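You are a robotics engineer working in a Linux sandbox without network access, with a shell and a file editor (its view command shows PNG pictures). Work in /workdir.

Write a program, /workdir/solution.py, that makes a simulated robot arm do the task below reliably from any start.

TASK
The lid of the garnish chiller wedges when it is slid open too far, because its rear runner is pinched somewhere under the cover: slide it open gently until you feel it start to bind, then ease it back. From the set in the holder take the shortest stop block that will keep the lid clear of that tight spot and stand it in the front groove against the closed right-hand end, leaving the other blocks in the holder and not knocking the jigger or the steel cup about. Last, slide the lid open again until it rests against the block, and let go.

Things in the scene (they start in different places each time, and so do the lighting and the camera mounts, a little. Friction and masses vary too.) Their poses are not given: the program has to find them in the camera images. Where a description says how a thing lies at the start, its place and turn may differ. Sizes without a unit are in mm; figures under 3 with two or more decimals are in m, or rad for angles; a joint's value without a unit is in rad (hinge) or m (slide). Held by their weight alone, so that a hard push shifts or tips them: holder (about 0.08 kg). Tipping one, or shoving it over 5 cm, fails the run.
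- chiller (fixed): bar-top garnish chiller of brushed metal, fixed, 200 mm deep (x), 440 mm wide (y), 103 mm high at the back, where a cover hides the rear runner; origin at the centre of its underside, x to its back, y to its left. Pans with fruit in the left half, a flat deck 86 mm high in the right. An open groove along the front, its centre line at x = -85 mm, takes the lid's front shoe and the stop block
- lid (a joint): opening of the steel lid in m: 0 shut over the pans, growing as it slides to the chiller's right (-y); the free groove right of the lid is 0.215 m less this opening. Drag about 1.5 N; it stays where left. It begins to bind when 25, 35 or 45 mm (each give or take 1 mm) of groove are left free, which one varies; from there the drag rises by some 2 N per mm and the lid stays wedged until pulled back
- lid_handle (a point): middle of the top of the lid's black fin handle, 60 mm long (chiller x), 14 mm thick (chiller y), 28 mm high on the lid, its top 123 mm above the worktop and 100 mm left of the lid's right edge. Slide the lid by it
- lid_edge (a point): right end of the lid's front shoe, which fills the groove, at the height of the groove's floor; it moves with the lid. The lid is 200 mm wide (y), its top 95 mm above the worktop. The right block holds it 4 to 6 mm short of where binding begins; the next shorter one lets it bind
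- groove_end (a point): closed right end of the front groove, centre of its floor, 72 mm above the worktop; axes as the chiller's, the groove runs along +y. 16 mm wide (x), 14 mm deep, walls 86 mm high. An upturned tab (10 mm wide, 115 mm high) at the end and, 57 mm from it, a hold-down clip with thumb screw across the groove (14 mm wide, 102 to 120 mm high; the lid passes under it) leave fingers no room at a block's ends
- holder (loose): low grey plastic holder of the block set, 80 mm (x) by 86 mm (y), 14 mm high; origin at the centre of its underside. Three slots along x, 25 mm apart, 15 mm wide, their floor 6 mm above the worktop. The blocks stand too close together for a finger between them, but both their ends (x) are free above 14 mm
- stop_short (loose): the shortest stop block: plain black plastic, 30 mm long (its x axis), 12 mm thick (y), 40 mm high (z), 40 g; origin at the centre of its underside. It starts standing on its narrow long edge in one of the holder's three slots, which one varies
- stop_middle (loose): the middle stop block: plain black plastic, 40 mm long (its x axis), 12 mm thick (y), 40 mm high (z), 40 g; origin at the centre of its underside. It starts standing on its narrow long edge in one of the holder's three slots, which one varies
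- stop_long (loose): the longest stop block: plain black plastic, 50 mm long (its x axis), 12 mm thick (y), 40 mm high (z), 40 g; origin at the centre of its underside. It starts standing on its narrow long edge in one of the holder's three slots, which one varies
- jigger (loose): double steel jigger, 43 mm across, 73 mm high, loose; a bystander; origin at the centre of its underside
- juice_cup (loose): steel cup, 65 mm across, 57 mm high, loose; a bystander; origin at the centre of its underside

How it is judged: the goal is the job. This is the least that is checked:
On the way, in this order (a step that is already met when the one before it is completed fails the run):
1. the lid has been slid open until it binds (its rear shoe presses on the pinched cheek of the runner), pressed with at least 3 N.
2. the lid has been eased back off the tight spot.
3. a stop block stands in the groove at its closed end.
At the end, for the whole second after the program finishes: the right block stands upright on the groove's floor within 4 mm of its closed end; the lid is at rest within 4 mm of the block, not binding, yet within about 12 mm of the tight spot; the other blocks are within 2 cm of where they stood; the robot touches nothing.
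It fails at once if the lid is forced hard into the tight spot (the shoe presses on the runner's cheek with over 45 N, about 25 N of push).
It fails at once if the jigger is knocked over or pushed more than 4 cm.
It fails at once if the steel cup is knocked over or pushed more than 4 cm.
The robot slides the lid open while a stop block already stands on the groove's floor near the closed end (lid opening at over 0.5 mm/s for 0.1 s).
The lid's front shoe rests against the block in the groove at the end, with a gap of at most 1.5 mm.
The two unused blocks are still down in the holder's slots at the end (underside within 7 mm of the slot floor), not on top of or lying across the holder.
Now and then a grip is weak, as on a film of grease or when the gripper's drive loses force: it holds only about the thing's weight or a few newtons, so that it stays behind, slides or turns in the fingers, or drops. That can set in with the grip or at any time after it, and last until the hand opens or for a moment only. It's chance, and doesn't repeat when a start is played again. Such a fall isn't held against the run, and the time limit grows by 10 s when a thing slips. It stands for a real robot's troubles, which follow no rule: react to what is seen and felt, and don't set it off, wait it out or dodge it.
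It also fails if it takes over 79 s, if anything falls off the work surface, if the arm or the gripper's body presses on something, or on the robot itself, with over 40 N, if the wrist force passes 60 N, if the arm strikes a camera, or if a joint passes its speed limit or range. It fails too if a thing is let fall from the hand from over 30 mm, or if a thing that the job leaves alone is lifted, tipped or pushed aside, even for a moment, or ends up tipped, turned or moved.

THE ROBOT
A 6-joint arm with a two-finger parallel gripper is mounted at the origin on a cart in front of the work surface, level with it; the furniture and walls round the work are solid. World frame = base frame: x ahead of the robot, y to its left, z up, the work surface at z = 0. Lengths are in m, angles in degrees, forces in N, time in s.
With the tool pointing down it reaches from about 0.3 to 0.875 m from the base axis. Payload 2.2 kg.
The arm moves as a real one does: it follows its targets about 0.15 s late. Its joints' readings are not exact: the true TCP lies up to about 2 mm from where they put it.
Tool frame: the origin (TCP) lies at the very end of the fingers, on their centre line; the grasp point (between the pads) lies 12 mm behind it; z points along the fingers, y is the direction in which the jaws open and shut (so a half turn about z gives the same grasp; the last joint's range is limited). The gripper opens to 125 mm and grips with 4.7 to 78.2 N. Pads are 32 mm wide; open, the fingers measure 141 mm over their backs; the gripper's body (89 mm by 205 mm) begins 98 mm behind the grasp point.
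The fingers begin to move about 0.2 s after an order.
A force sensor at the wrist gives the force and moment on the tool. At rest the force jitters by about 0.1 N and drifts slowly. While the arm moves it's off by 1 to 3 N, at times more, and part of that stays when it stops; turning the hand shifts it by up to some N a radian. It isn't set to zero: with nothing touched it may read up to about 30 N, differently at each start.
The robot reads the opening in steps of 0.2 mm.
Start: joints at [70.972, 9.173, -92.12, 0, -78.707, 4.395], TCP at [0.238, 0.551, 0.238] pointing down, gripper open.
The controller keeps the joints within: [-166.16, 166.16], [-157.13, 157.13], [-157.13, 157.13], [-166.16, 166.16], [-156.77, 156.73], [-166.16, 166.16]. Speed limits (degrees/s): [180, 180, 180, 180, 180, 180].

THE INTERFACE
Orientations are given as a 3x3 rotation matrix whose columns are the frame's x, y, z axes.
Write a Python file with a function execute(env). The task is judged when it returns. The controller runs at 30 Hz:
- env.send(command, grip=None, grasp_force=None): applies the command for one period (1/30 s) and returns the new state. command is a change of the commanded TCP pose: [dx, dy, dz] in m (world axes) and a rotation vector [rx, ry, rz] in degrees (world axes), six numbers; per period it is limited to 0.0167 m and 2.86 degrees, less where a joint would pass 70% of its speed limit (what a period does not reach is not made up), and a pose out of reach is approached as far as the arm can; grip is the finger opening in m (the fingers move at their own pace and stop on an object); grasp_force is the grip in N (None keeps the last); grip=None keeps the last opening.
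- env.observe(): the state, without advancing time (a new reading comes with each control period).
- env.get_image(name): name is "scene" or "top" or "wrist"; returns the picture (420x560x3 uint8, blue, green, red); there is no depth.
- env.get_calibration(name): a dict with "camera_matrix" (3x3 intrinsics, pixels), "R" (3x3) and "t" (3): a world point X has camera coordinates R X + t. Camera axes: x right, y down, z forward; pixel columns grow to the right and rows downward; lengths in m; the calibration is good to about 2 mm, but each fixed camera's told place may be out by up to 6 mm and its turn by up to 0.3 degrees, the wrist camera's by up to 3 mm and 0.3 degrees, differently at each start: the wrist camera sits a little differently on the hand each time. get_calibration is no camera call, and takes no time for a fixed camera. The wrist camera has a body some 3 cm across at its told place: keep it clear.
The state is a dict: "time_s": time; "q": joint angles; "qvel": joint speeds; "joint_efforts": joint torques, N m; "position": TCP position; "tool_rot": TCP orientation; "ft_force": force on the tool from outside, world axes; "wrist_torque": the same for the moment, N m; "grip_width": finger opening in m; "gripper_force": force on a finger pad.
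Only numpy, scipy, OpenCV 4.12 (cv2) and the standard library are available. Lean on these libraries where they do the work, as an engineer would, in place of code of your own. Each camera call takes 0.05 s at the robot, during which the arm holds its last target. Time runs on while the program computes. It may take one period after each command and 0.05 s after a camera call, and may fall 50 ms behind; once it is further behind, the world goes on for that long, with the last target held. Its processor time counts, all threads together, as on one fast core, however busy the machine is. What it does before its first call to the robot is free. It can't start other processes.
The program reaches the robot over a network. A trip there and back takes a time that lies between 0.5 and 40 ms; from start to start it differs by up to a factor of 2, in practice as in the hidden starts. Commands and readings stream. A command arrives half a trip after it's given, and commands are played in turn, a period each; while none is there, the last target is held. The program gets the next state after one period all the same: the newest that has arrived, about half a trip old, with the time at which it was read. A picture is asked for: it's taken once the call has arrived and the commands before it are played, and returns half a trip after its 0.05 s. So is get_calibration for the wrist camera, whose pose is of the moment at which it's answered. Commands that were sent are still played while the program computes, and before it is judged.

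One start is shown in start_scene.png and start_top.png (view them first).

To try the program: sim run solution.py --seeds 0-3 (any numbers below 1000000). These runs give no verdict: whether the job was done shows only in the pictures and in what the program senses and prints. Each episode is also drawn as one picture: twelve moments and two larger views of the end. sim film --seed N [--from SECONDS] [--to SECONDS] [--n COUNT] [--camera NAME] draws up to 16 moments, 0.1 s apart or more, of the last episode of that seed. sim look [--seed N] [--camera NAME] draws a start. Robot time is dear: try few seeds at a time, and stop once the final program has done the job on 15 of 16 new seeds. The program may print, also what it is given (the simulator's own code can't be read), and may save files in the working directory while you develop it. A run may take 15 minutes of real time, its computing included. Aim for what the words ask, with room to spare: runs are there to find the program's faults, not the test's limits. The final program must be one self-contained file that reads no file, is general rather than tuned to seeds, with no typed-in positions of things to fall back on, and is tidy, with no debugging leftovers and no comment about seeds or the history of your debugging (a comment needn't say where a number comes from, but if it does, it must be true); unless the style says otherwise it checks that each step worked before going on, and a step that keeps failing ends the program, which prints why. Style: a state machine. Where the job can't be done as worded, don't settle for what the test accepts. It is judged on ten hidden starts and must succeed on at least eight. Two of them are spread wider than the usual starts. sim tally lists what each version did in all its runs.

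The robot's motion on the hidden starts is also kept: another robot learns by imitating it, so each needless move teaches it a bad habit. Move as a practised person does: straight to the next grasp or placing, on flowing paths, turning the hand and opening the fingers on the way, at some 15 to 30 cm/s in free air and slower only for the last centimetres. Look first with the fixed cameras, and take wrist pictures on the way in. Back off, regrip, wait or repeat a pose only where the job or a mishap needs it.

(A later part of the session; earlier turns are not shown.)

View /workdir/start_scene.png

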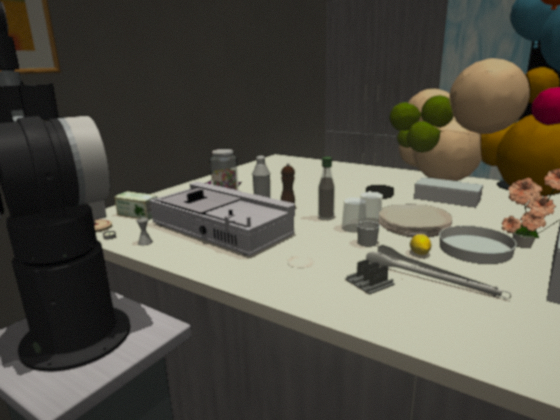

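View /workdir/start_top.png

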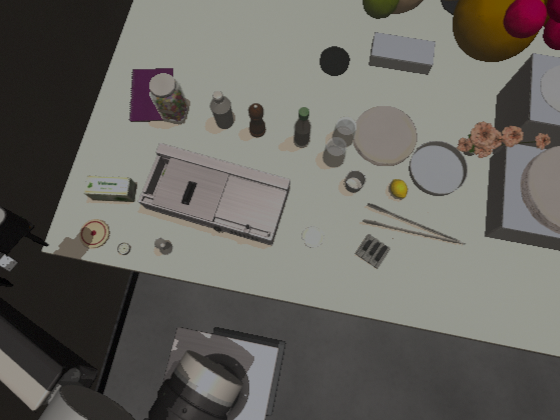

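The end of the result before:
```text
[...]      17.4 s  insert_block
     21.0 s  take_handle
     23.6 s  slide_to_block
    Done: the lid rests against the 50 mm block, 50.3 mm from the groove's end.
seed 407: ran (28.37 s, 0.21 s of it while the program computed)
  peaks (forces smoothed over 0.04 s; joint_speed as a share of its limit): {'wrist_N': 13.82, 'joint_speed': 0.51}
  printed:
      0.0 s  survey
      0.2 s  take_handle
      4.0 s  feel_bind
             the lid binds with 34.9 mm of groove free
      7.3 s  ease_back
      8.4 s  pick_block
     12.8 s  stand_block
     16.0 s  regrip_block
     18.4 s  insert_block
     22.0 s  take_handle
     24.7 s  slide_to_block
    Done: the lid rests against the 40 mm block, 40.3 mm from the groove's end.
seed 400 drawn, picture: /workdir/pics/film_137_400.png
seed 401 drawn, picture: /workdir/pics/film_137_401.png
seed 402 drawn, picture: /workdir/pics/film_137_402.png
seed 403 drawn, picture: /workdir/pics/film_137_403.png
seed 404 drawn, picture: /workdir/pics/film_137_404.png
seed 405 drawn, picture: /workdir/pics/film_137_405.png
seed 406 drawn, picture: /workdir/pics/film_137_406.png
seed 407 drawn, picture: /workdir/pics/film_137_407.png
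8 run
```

```bash
cd /workdir && sim run solution.py --seeds 408-415 | tee d/final_b.txt
```

```text
seed 408: ran (29.64 s, 0.12 s of it while the program computed)
  peaks (forces smoothed over 0.04 s; joint_speed as a share of its limit): {'wrist_N': 13.74, 'joint_speed': 0.51}
  printed:
      0.0 s  survey
      0.2 s  take_handle
      3.8 s  feel_bind
             the lid binds with 28.0 mm of groove free
      7.3 s  ease_back
      8.4 s  measure_groove
             the lid binds with 25.4 mm of groove free
      9.3 s  pick_block
     14.3 s  stand_block
     17.4 s  regrip_block
     19.8 s  insert_block
     23.4 s  take_handle
     26.0 s  slide_to_block
    Done: the lid rests against the 30 mm block, 30.7 mm from the groove's end.
seed 409: ran (27.72 s, 0.17 s of it while the program computed)
  peaks (forces smoothed over 0.04 s; joint_speed as a share of its limit): {'wrist_N': 12.04, 'joint_speed': 0.52}
  printed:
      0.0 s  survey
      0.2 s  take_handle
      3.6 s  feel_bind
             the lid binds with 36.3 mm of groove free
      6.8 s  ease_back
      7.8 s  pick_block
     12.6 s  stand_block
     15.6 s  regrip_block
     18.0 s  insert_block
     21.6 s  take_handle
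     24.2 s  slide_to_block
    Done: the lid rests against the 40 mm block, 40.4 mm from the groove's end.
seed 410: ran (28.12 s, 0.17 s of it while the program computed)
  peaks (forces smoothed over 0.04 s; joint_speed as a share of its limit): {'wrist_N': 13.14, 'joint_speed': 0.51}
  printed:
      0.0 s  survey
      0.2 s  take_handle
      4.2 s  feel_bind
             the lid binds with 26.8 mm of groove free
      7.9 s  ease_back
      9.0 s  pick_block
     13.0 s  stand_block
     15.9 s  regrip_block
     18.3 s  insert_block
     21.9 s  take_handle
     24.5 s  slide_to_block
    Done: the lid rests against the 30 mm block, 30.3 mm from the groove's end.
seed 411: ran (27.57 s, 0.12 s of it while the program computed)
  peaks (forces smoothed over 0.04 s; joint_speed as a share of its limit): {'wrist_N': 14.7, 'joint_speed': 0.53}
  printed:
      0.0 s  survey
      0.2 s  take_handle
      4.0 s  feel_bind
             the lid binds with 46.1 mm of groove free
      5.9 s  ease_back
      7.0 s  pick_block
     12.1 s  stand_block
     15.4 s  regrip_block
     17.8 s  insert_block
     21.4 s  take_handle
     24.0 s  slide_to_block
    Done: the lid rests against the 50 mm block, 50.2 mm from the groove's end.
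seed 412: ran (28.8 s, 0.11 s of it while the program computed)
  peaks (forces smoothed over 0.04 s; joint_speed as a share of its limit): {'wrist_N': 13.1, 'joint_speed': 0.5}
  printed:
      0.0 s  survey
      0.2 s  take_handle
      4.0 s  feel_bind
             the lid binds with 25.6 mm of groove free
      7.6 s  ease_back
      8.7 s  pick_block
     13.3 s  stand_block
     16.5 s  regrip_block
     18.8 s  insert_block
     22.4 s  take_handle
     25.1 s  slide_to_block
    Done: the lid rests against the 30 mm block, 30.5 mm from the groove's end.
seed 413: ran (29.06 s, 0.1 s of it while the program computed)
  peaks (forces smoothed over 0.04 s; joint_speed as a share of its limit): {'wrist_N': 13.4, 'joint_speed': 0.59}
  printed:
      0.0 s  survey
      0.2 s  take_handle
      4.3 s  feel_bind
             the lid binds with 27.3 mm of groove free
      7.6 s  ease_back
      8.7 s  pick_block
     13.0 s  stand_block
     15.8 s  regrip_block
     18.1 s  insert_block
     22.7 s  take_handle
     25.4 s  slide_to_block
    Done: the lid rests against the 30 mm block, 30.6 mm from the groove's end.
seed 414: ran (27.34 s, 0.15 s of it while the program computed)
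  peaks (forces smoothed over 0.04 s; joint_speed as a share of its limit): {'wrist_N': 12.61, 'joint_speed': 0.53}
  printed:
      0.0 s  survey
      0.2 s  take_handle
      4.1 s  feel_bind
             the lid binds with 44.5 mm of groove free
      6.5 s  ease_back
      7.6 s  pick_block
     12.3 s  stand_block
     15.2 s  regrip_block
     17.6 s  insert_block
     21.1 s  take_handle
     23.8 s  slide_to_block
    Done: the lid rests against the 50 mm block, 50.3 mm from the groove's end.
seed 415: ran (27.52 s, 0.12 s of it while the program computed)
  peaks (forces smoothed over 0.04 s; joint_speed as a share of its limit): {'wrist_N': 12.38, 'joint_speed': 0.58}
  printed:
      0.0 s  survey
      0.2 s  take_handle
      4.3 s  feel_bind
             the lid binds with 46.4 mm of groove free
      6.4 s  ease_back
      7.5 s  pick_block
     11.4 s  stand_block
     14.3 s  regrip_block
             the grip is weak: setting the block back
     17.8 s  insert_block
     21.3 s  take_handle
     23.9 s  slide_to_block
    Done: the lid rests against the 50 mm block, 50.1 mm from the groove's end.
seed 408 drawn, picture: /workdir/pics/film_145_408.png
seed 409 drawn, picture: /workdir/pics/film_145_409.png
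seed 410 drawn, picture: /workdir/pics/film_145_410.png
seed 411 drawn, picture: /workdir/pics/film_145_411.png
seed 412 drawn, picture: /workdir/pics/film_145_412.png
seed 413 drawn, picture: /workdir/pics/film_145_413.png
seed 414 drawn, picture: /workdir/pics/film_145_414.png
seed 415 drawn, picture: /workdir/pics/film_145_415.png
8 run
```

```bash
cd /workdir && python3 - <<'E'
import cv2,glob,numpy as np
for name,seeds in (('e1',range(400,408)),('e2',range(408,416))):
    t=[]
    for s in seeds:
        im=cv2.imread(sorted(glob.glob(f'pics/film_*_{s}.png'))[-1])
        c=im[675+110:675+340,600+70:600+450]
        c=cv2.resize(c,None,fx=2,fy=2,interpolation=cv2.INTER_CUBIC)
        cv2.putText(c,str(s),(5,25),0,0.9,(0,0,255),2);t.append(c)
    cv2.imwrite(name+'.png',np.vstack([np.hstack(t[i:i+2]) for i in range(0,8,2)]))
E
sim film --seed 413 --from 17.6 --to 22.8 --n 16 --camera wrist; sim tally | tail -8; awk 'length>120' solution.py; grep -n -i "seed\|debug\|open(" solution.py; python3 -m pyflakes solution.py 2>&1 | head
```

View /workdir/e1.png

View /workdir/e2.png

```text
picture: /workdir/pics/part_4_413.png
version 3, probe0.py: 24 runs, on seeds 0-23; peak wrist force 1 N, highest fall 0 mm, largest shift of a thing to be left alone 0 mm
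version 4, dev.py: 7 runs, on seeds 0-6; peak wrist force 12 N, highest fall 1 mm, largest shift of a thing to be left alone 1 mm
version 5, dev.py: 8 runs, on seeds 4-10; peak wrist force 40 N, highest fall 113 mm, largest shift of a thing to be left alone 26 mm
version 6, dev.py: 22 runs, on seeds 9,11-27,309-310; peak wrist force 22 N, highest fall 104 mm, largest shift of a thing to be left alone 0 mm
version 7, probe2.py: 40 runs, on seeds 100-139; peak wrist force 1 N, highest fall 0 mm, largest shift of a thing to be left alone 0 mm
version 8, solution.py: 8 runs, on seeds 200-207; peak wrist force 16 N, highest fall 0 mm, largest shift of a thing to be left alone 0 mm
version 9, solution.py: 17 runs, on seeds 207,300-315; peak wrist force 22 N, highest fall 1 mm, largest shift of a thing to be left alone 0 mm
version 10, solution.py as it stands: 16 runs, on seeds 400-415; peak wrist force 16 N, highest fall 0 mm, largest shift of a thing to be left alone 0 mm
791:    def slide_open(self, slow_from, limit, force):
800:        rise = self.slide_open(max(LENGTHS) + 5, min(LENGTHS) - 20, 4.5)
823:        rise = self.slide_open(self.length + 6, self.length - 7, 4)
```

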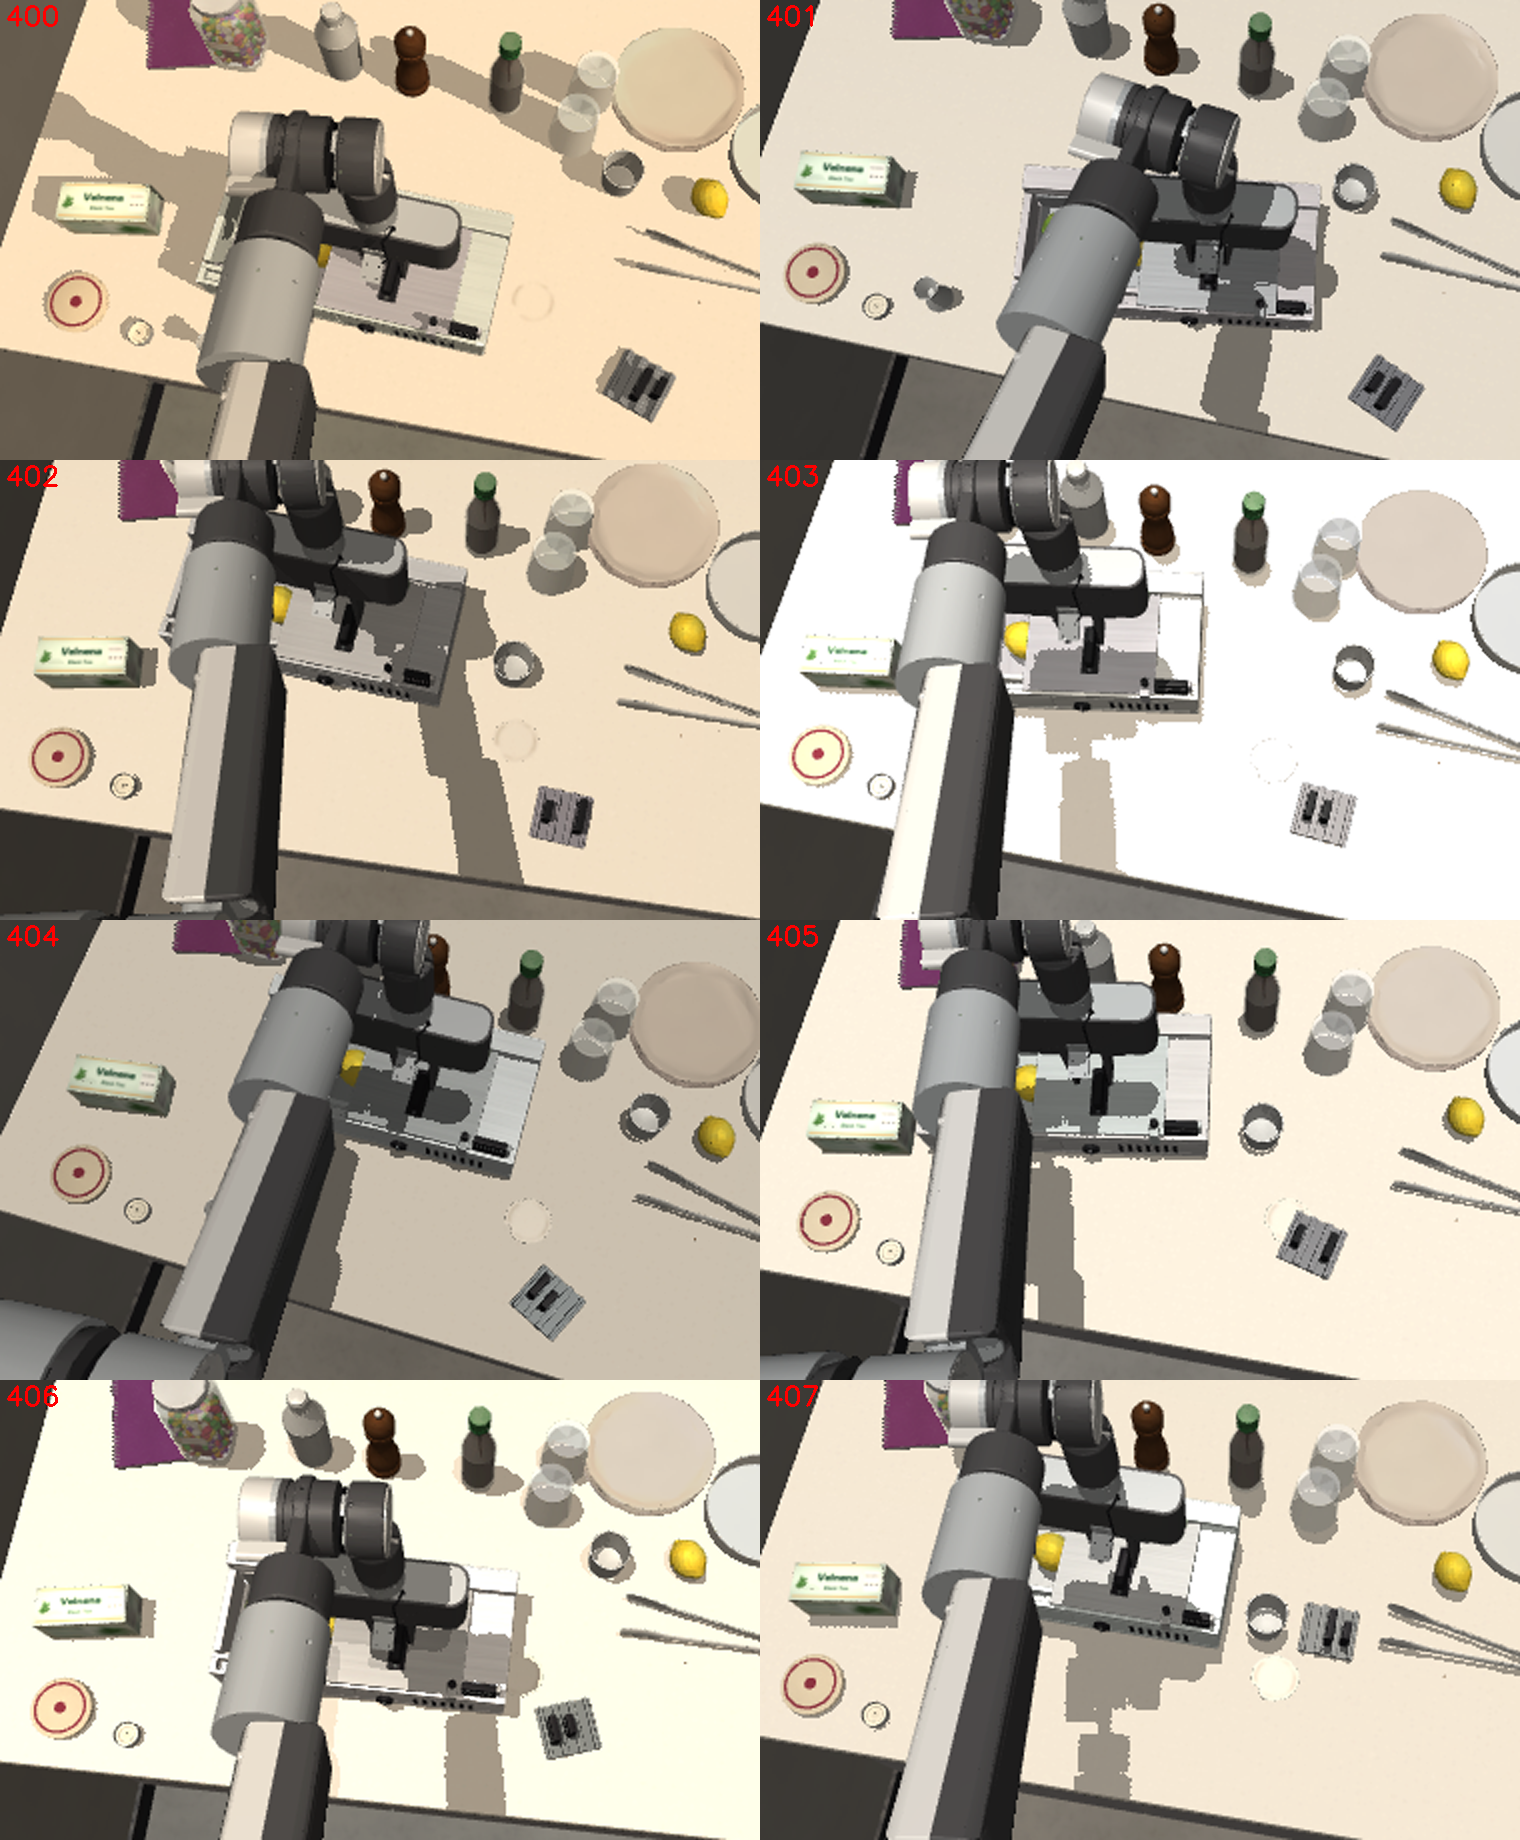

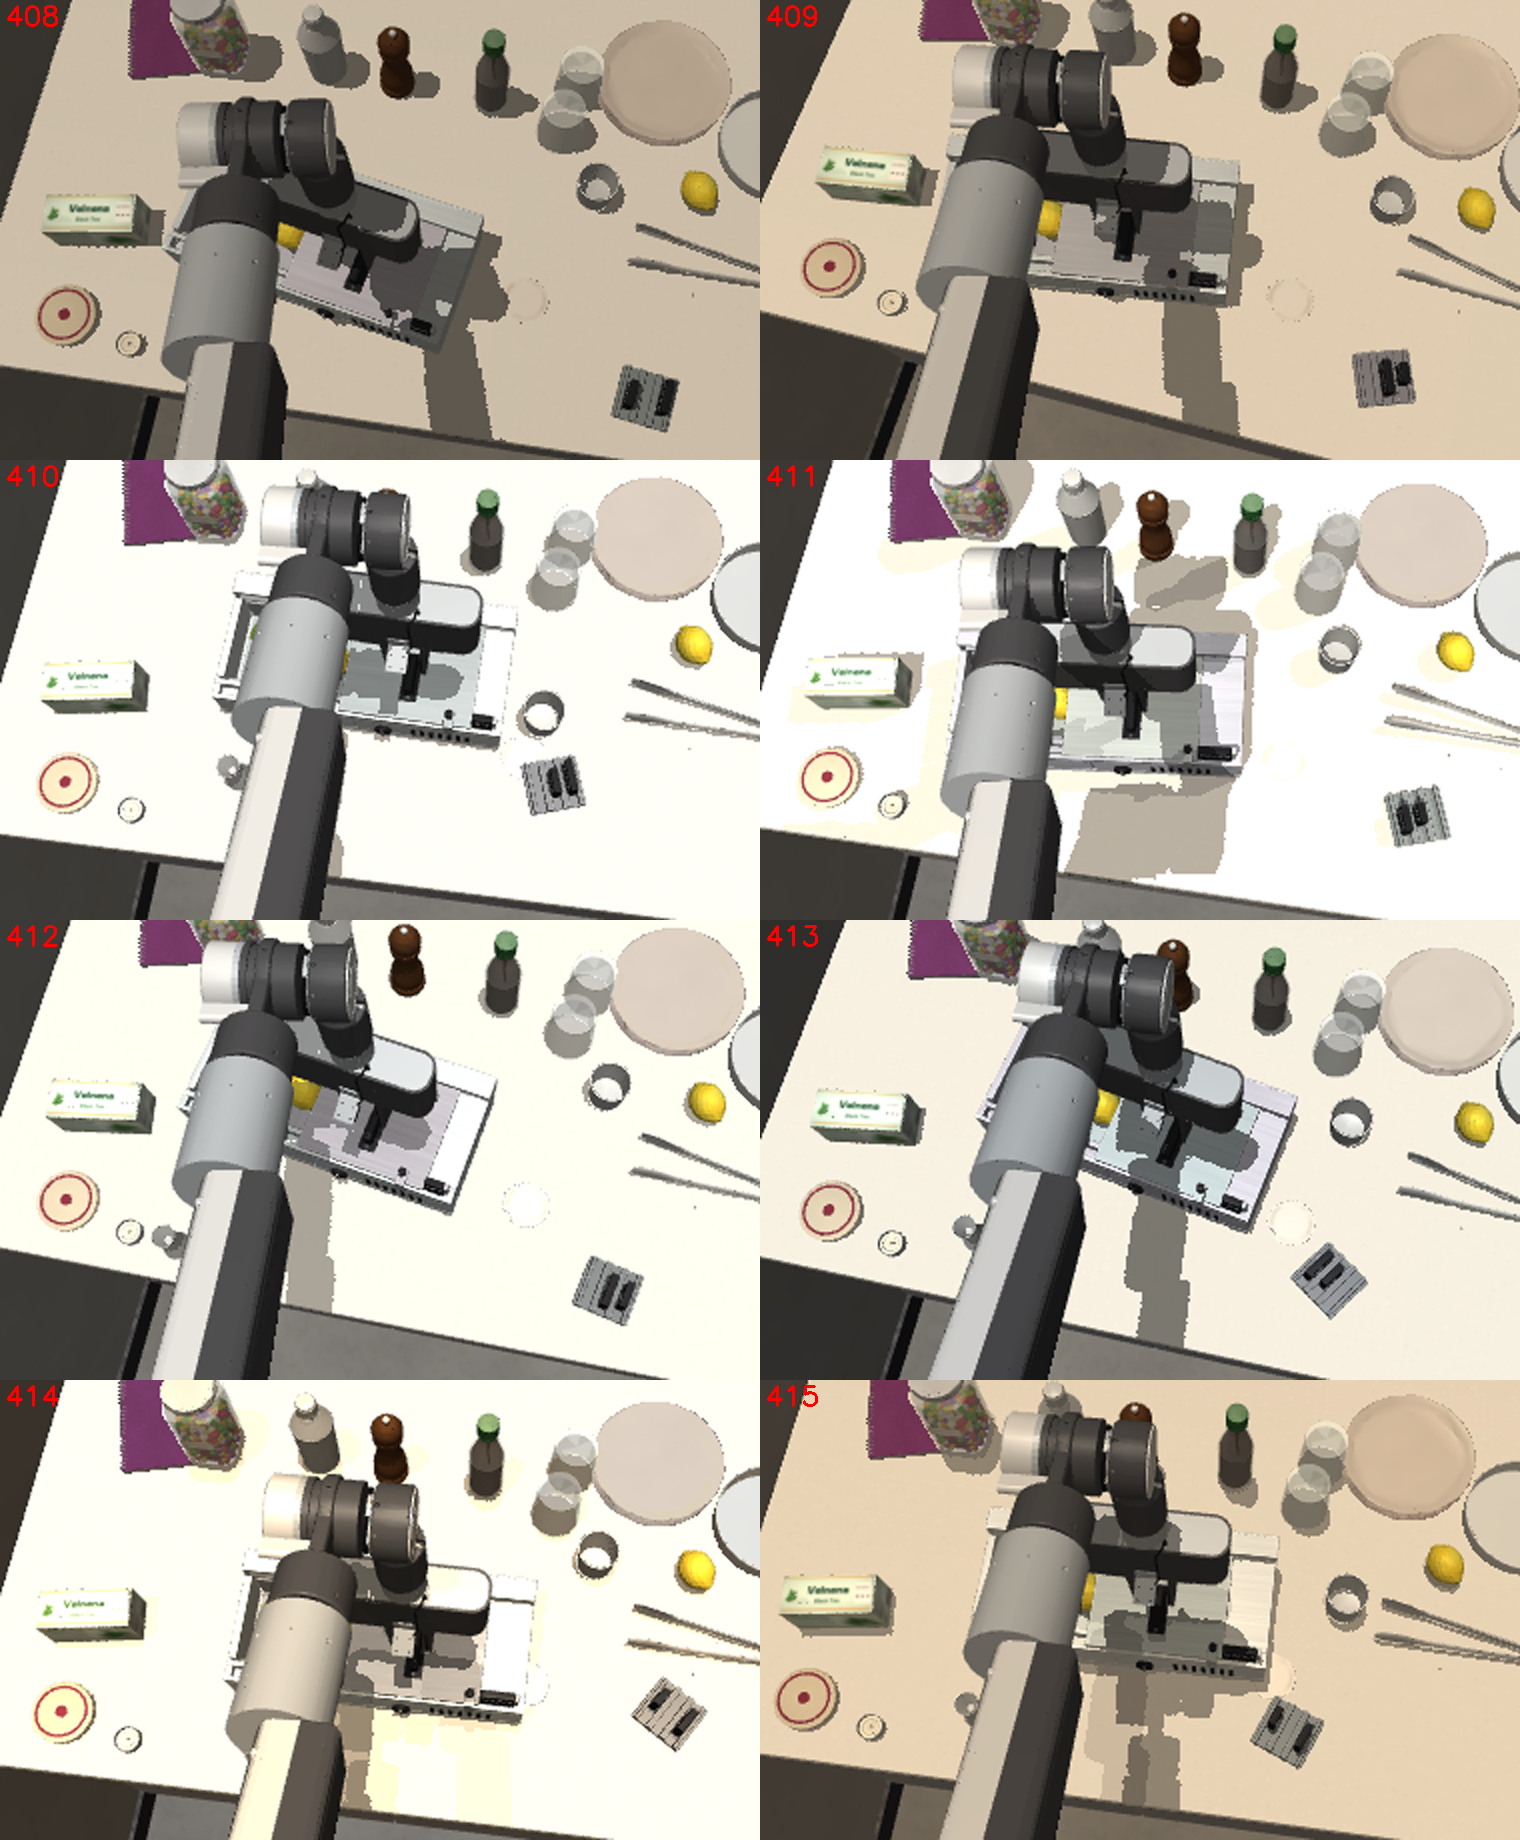

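View /workdir/pics/part_4_413.png

```bash
cd /workdir && sim tally
```

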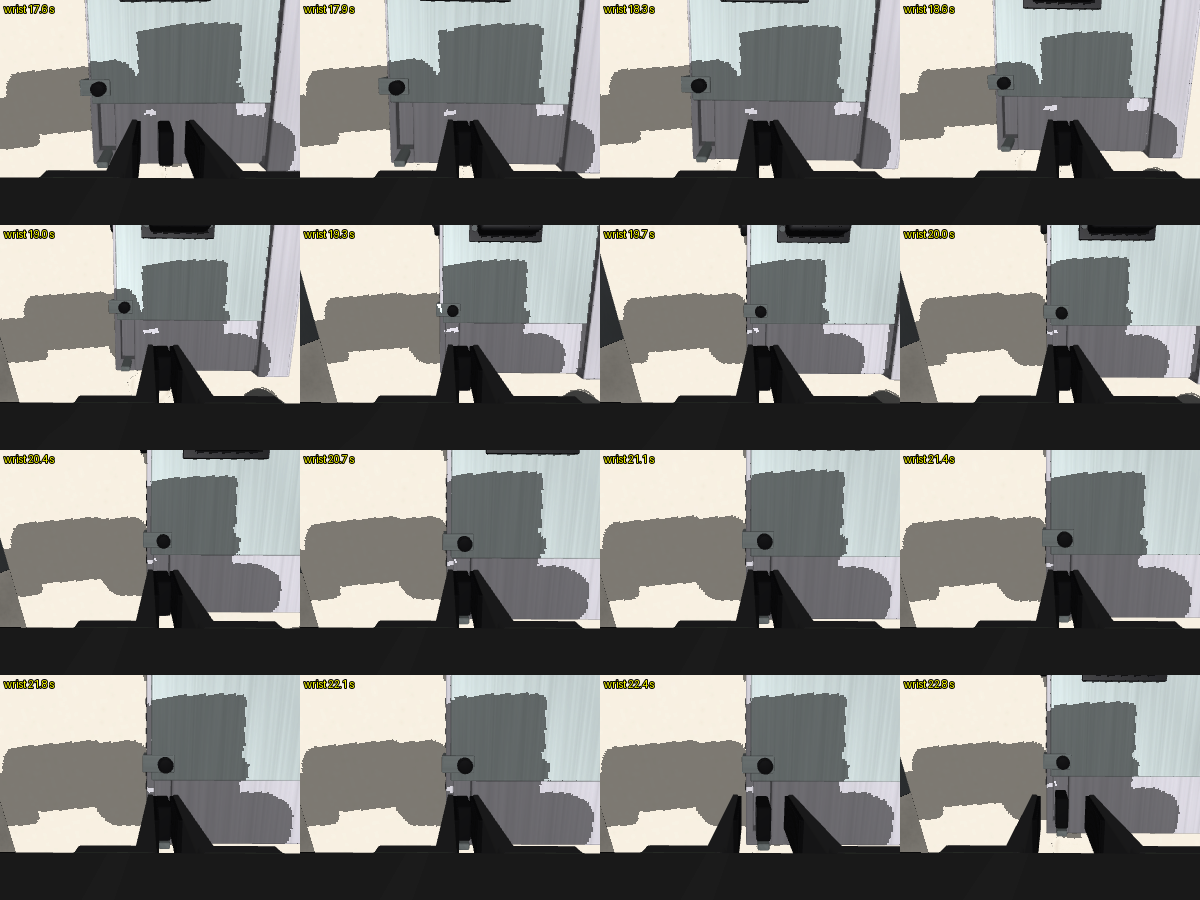

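```text
version 1, probe0.py: 2 runs, on seeds 0-1; peak wrist force 1 N, highest fall 0 mm, largest shift of a thing to be left alone 0 mm
version 2, probe1.py: 1 runs, on seeds 0; peak wrist force 2 N, highest fall 0 mm, largest shift of a thing to be left alone 0 mm
version 3, probe0.py: 24 runs, on seeds 0-23; peak wrist force 1 N, highest fall 0 mm, largest shift of a thing to be left alone 0 mm
version 4, dev.py: 7 runs, on seeds 0-6; peak wrist force 12 N, highest fall 1 mm, largest shift of a thing to be left alone 1 mm
version 5, dev.py: 8 runs, on seeds 4-10; peak wrist force 40 N, highest fall 113 mm, largest shift of a thing to be left alone 26 mm
version 6, dev.py: 22 runs, on seeds 9,11-27,309-310; peak wrist force 22 N, highest fall 104 mm, largest shift of a thing to be left alone 0 mm
version 7, probe2.py: 40 runs, on seeds 100-139; peak wrist force 1 N, highest fall 0 mm, largest shift of a thing to be left alone 0 mm
version 8, solution.py: 8 runs, on seeds 200-207; peak wrist force 16 N, highest fall 0 mm, largest shift of a thing to be left alone 0 mm
version 9, solution.py: 17 runs, on seeds 207,300-315; peak wrist force 22 N, highest fall 1 mm, largest shift of a thing to be left alone 0 mm
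version 10, solution.py as it stands: 16 runs, on seeds 400-415; peak wrist force 16 N, highest fall 0 mm, largest shift of a thing to be left alone 0 mm
```

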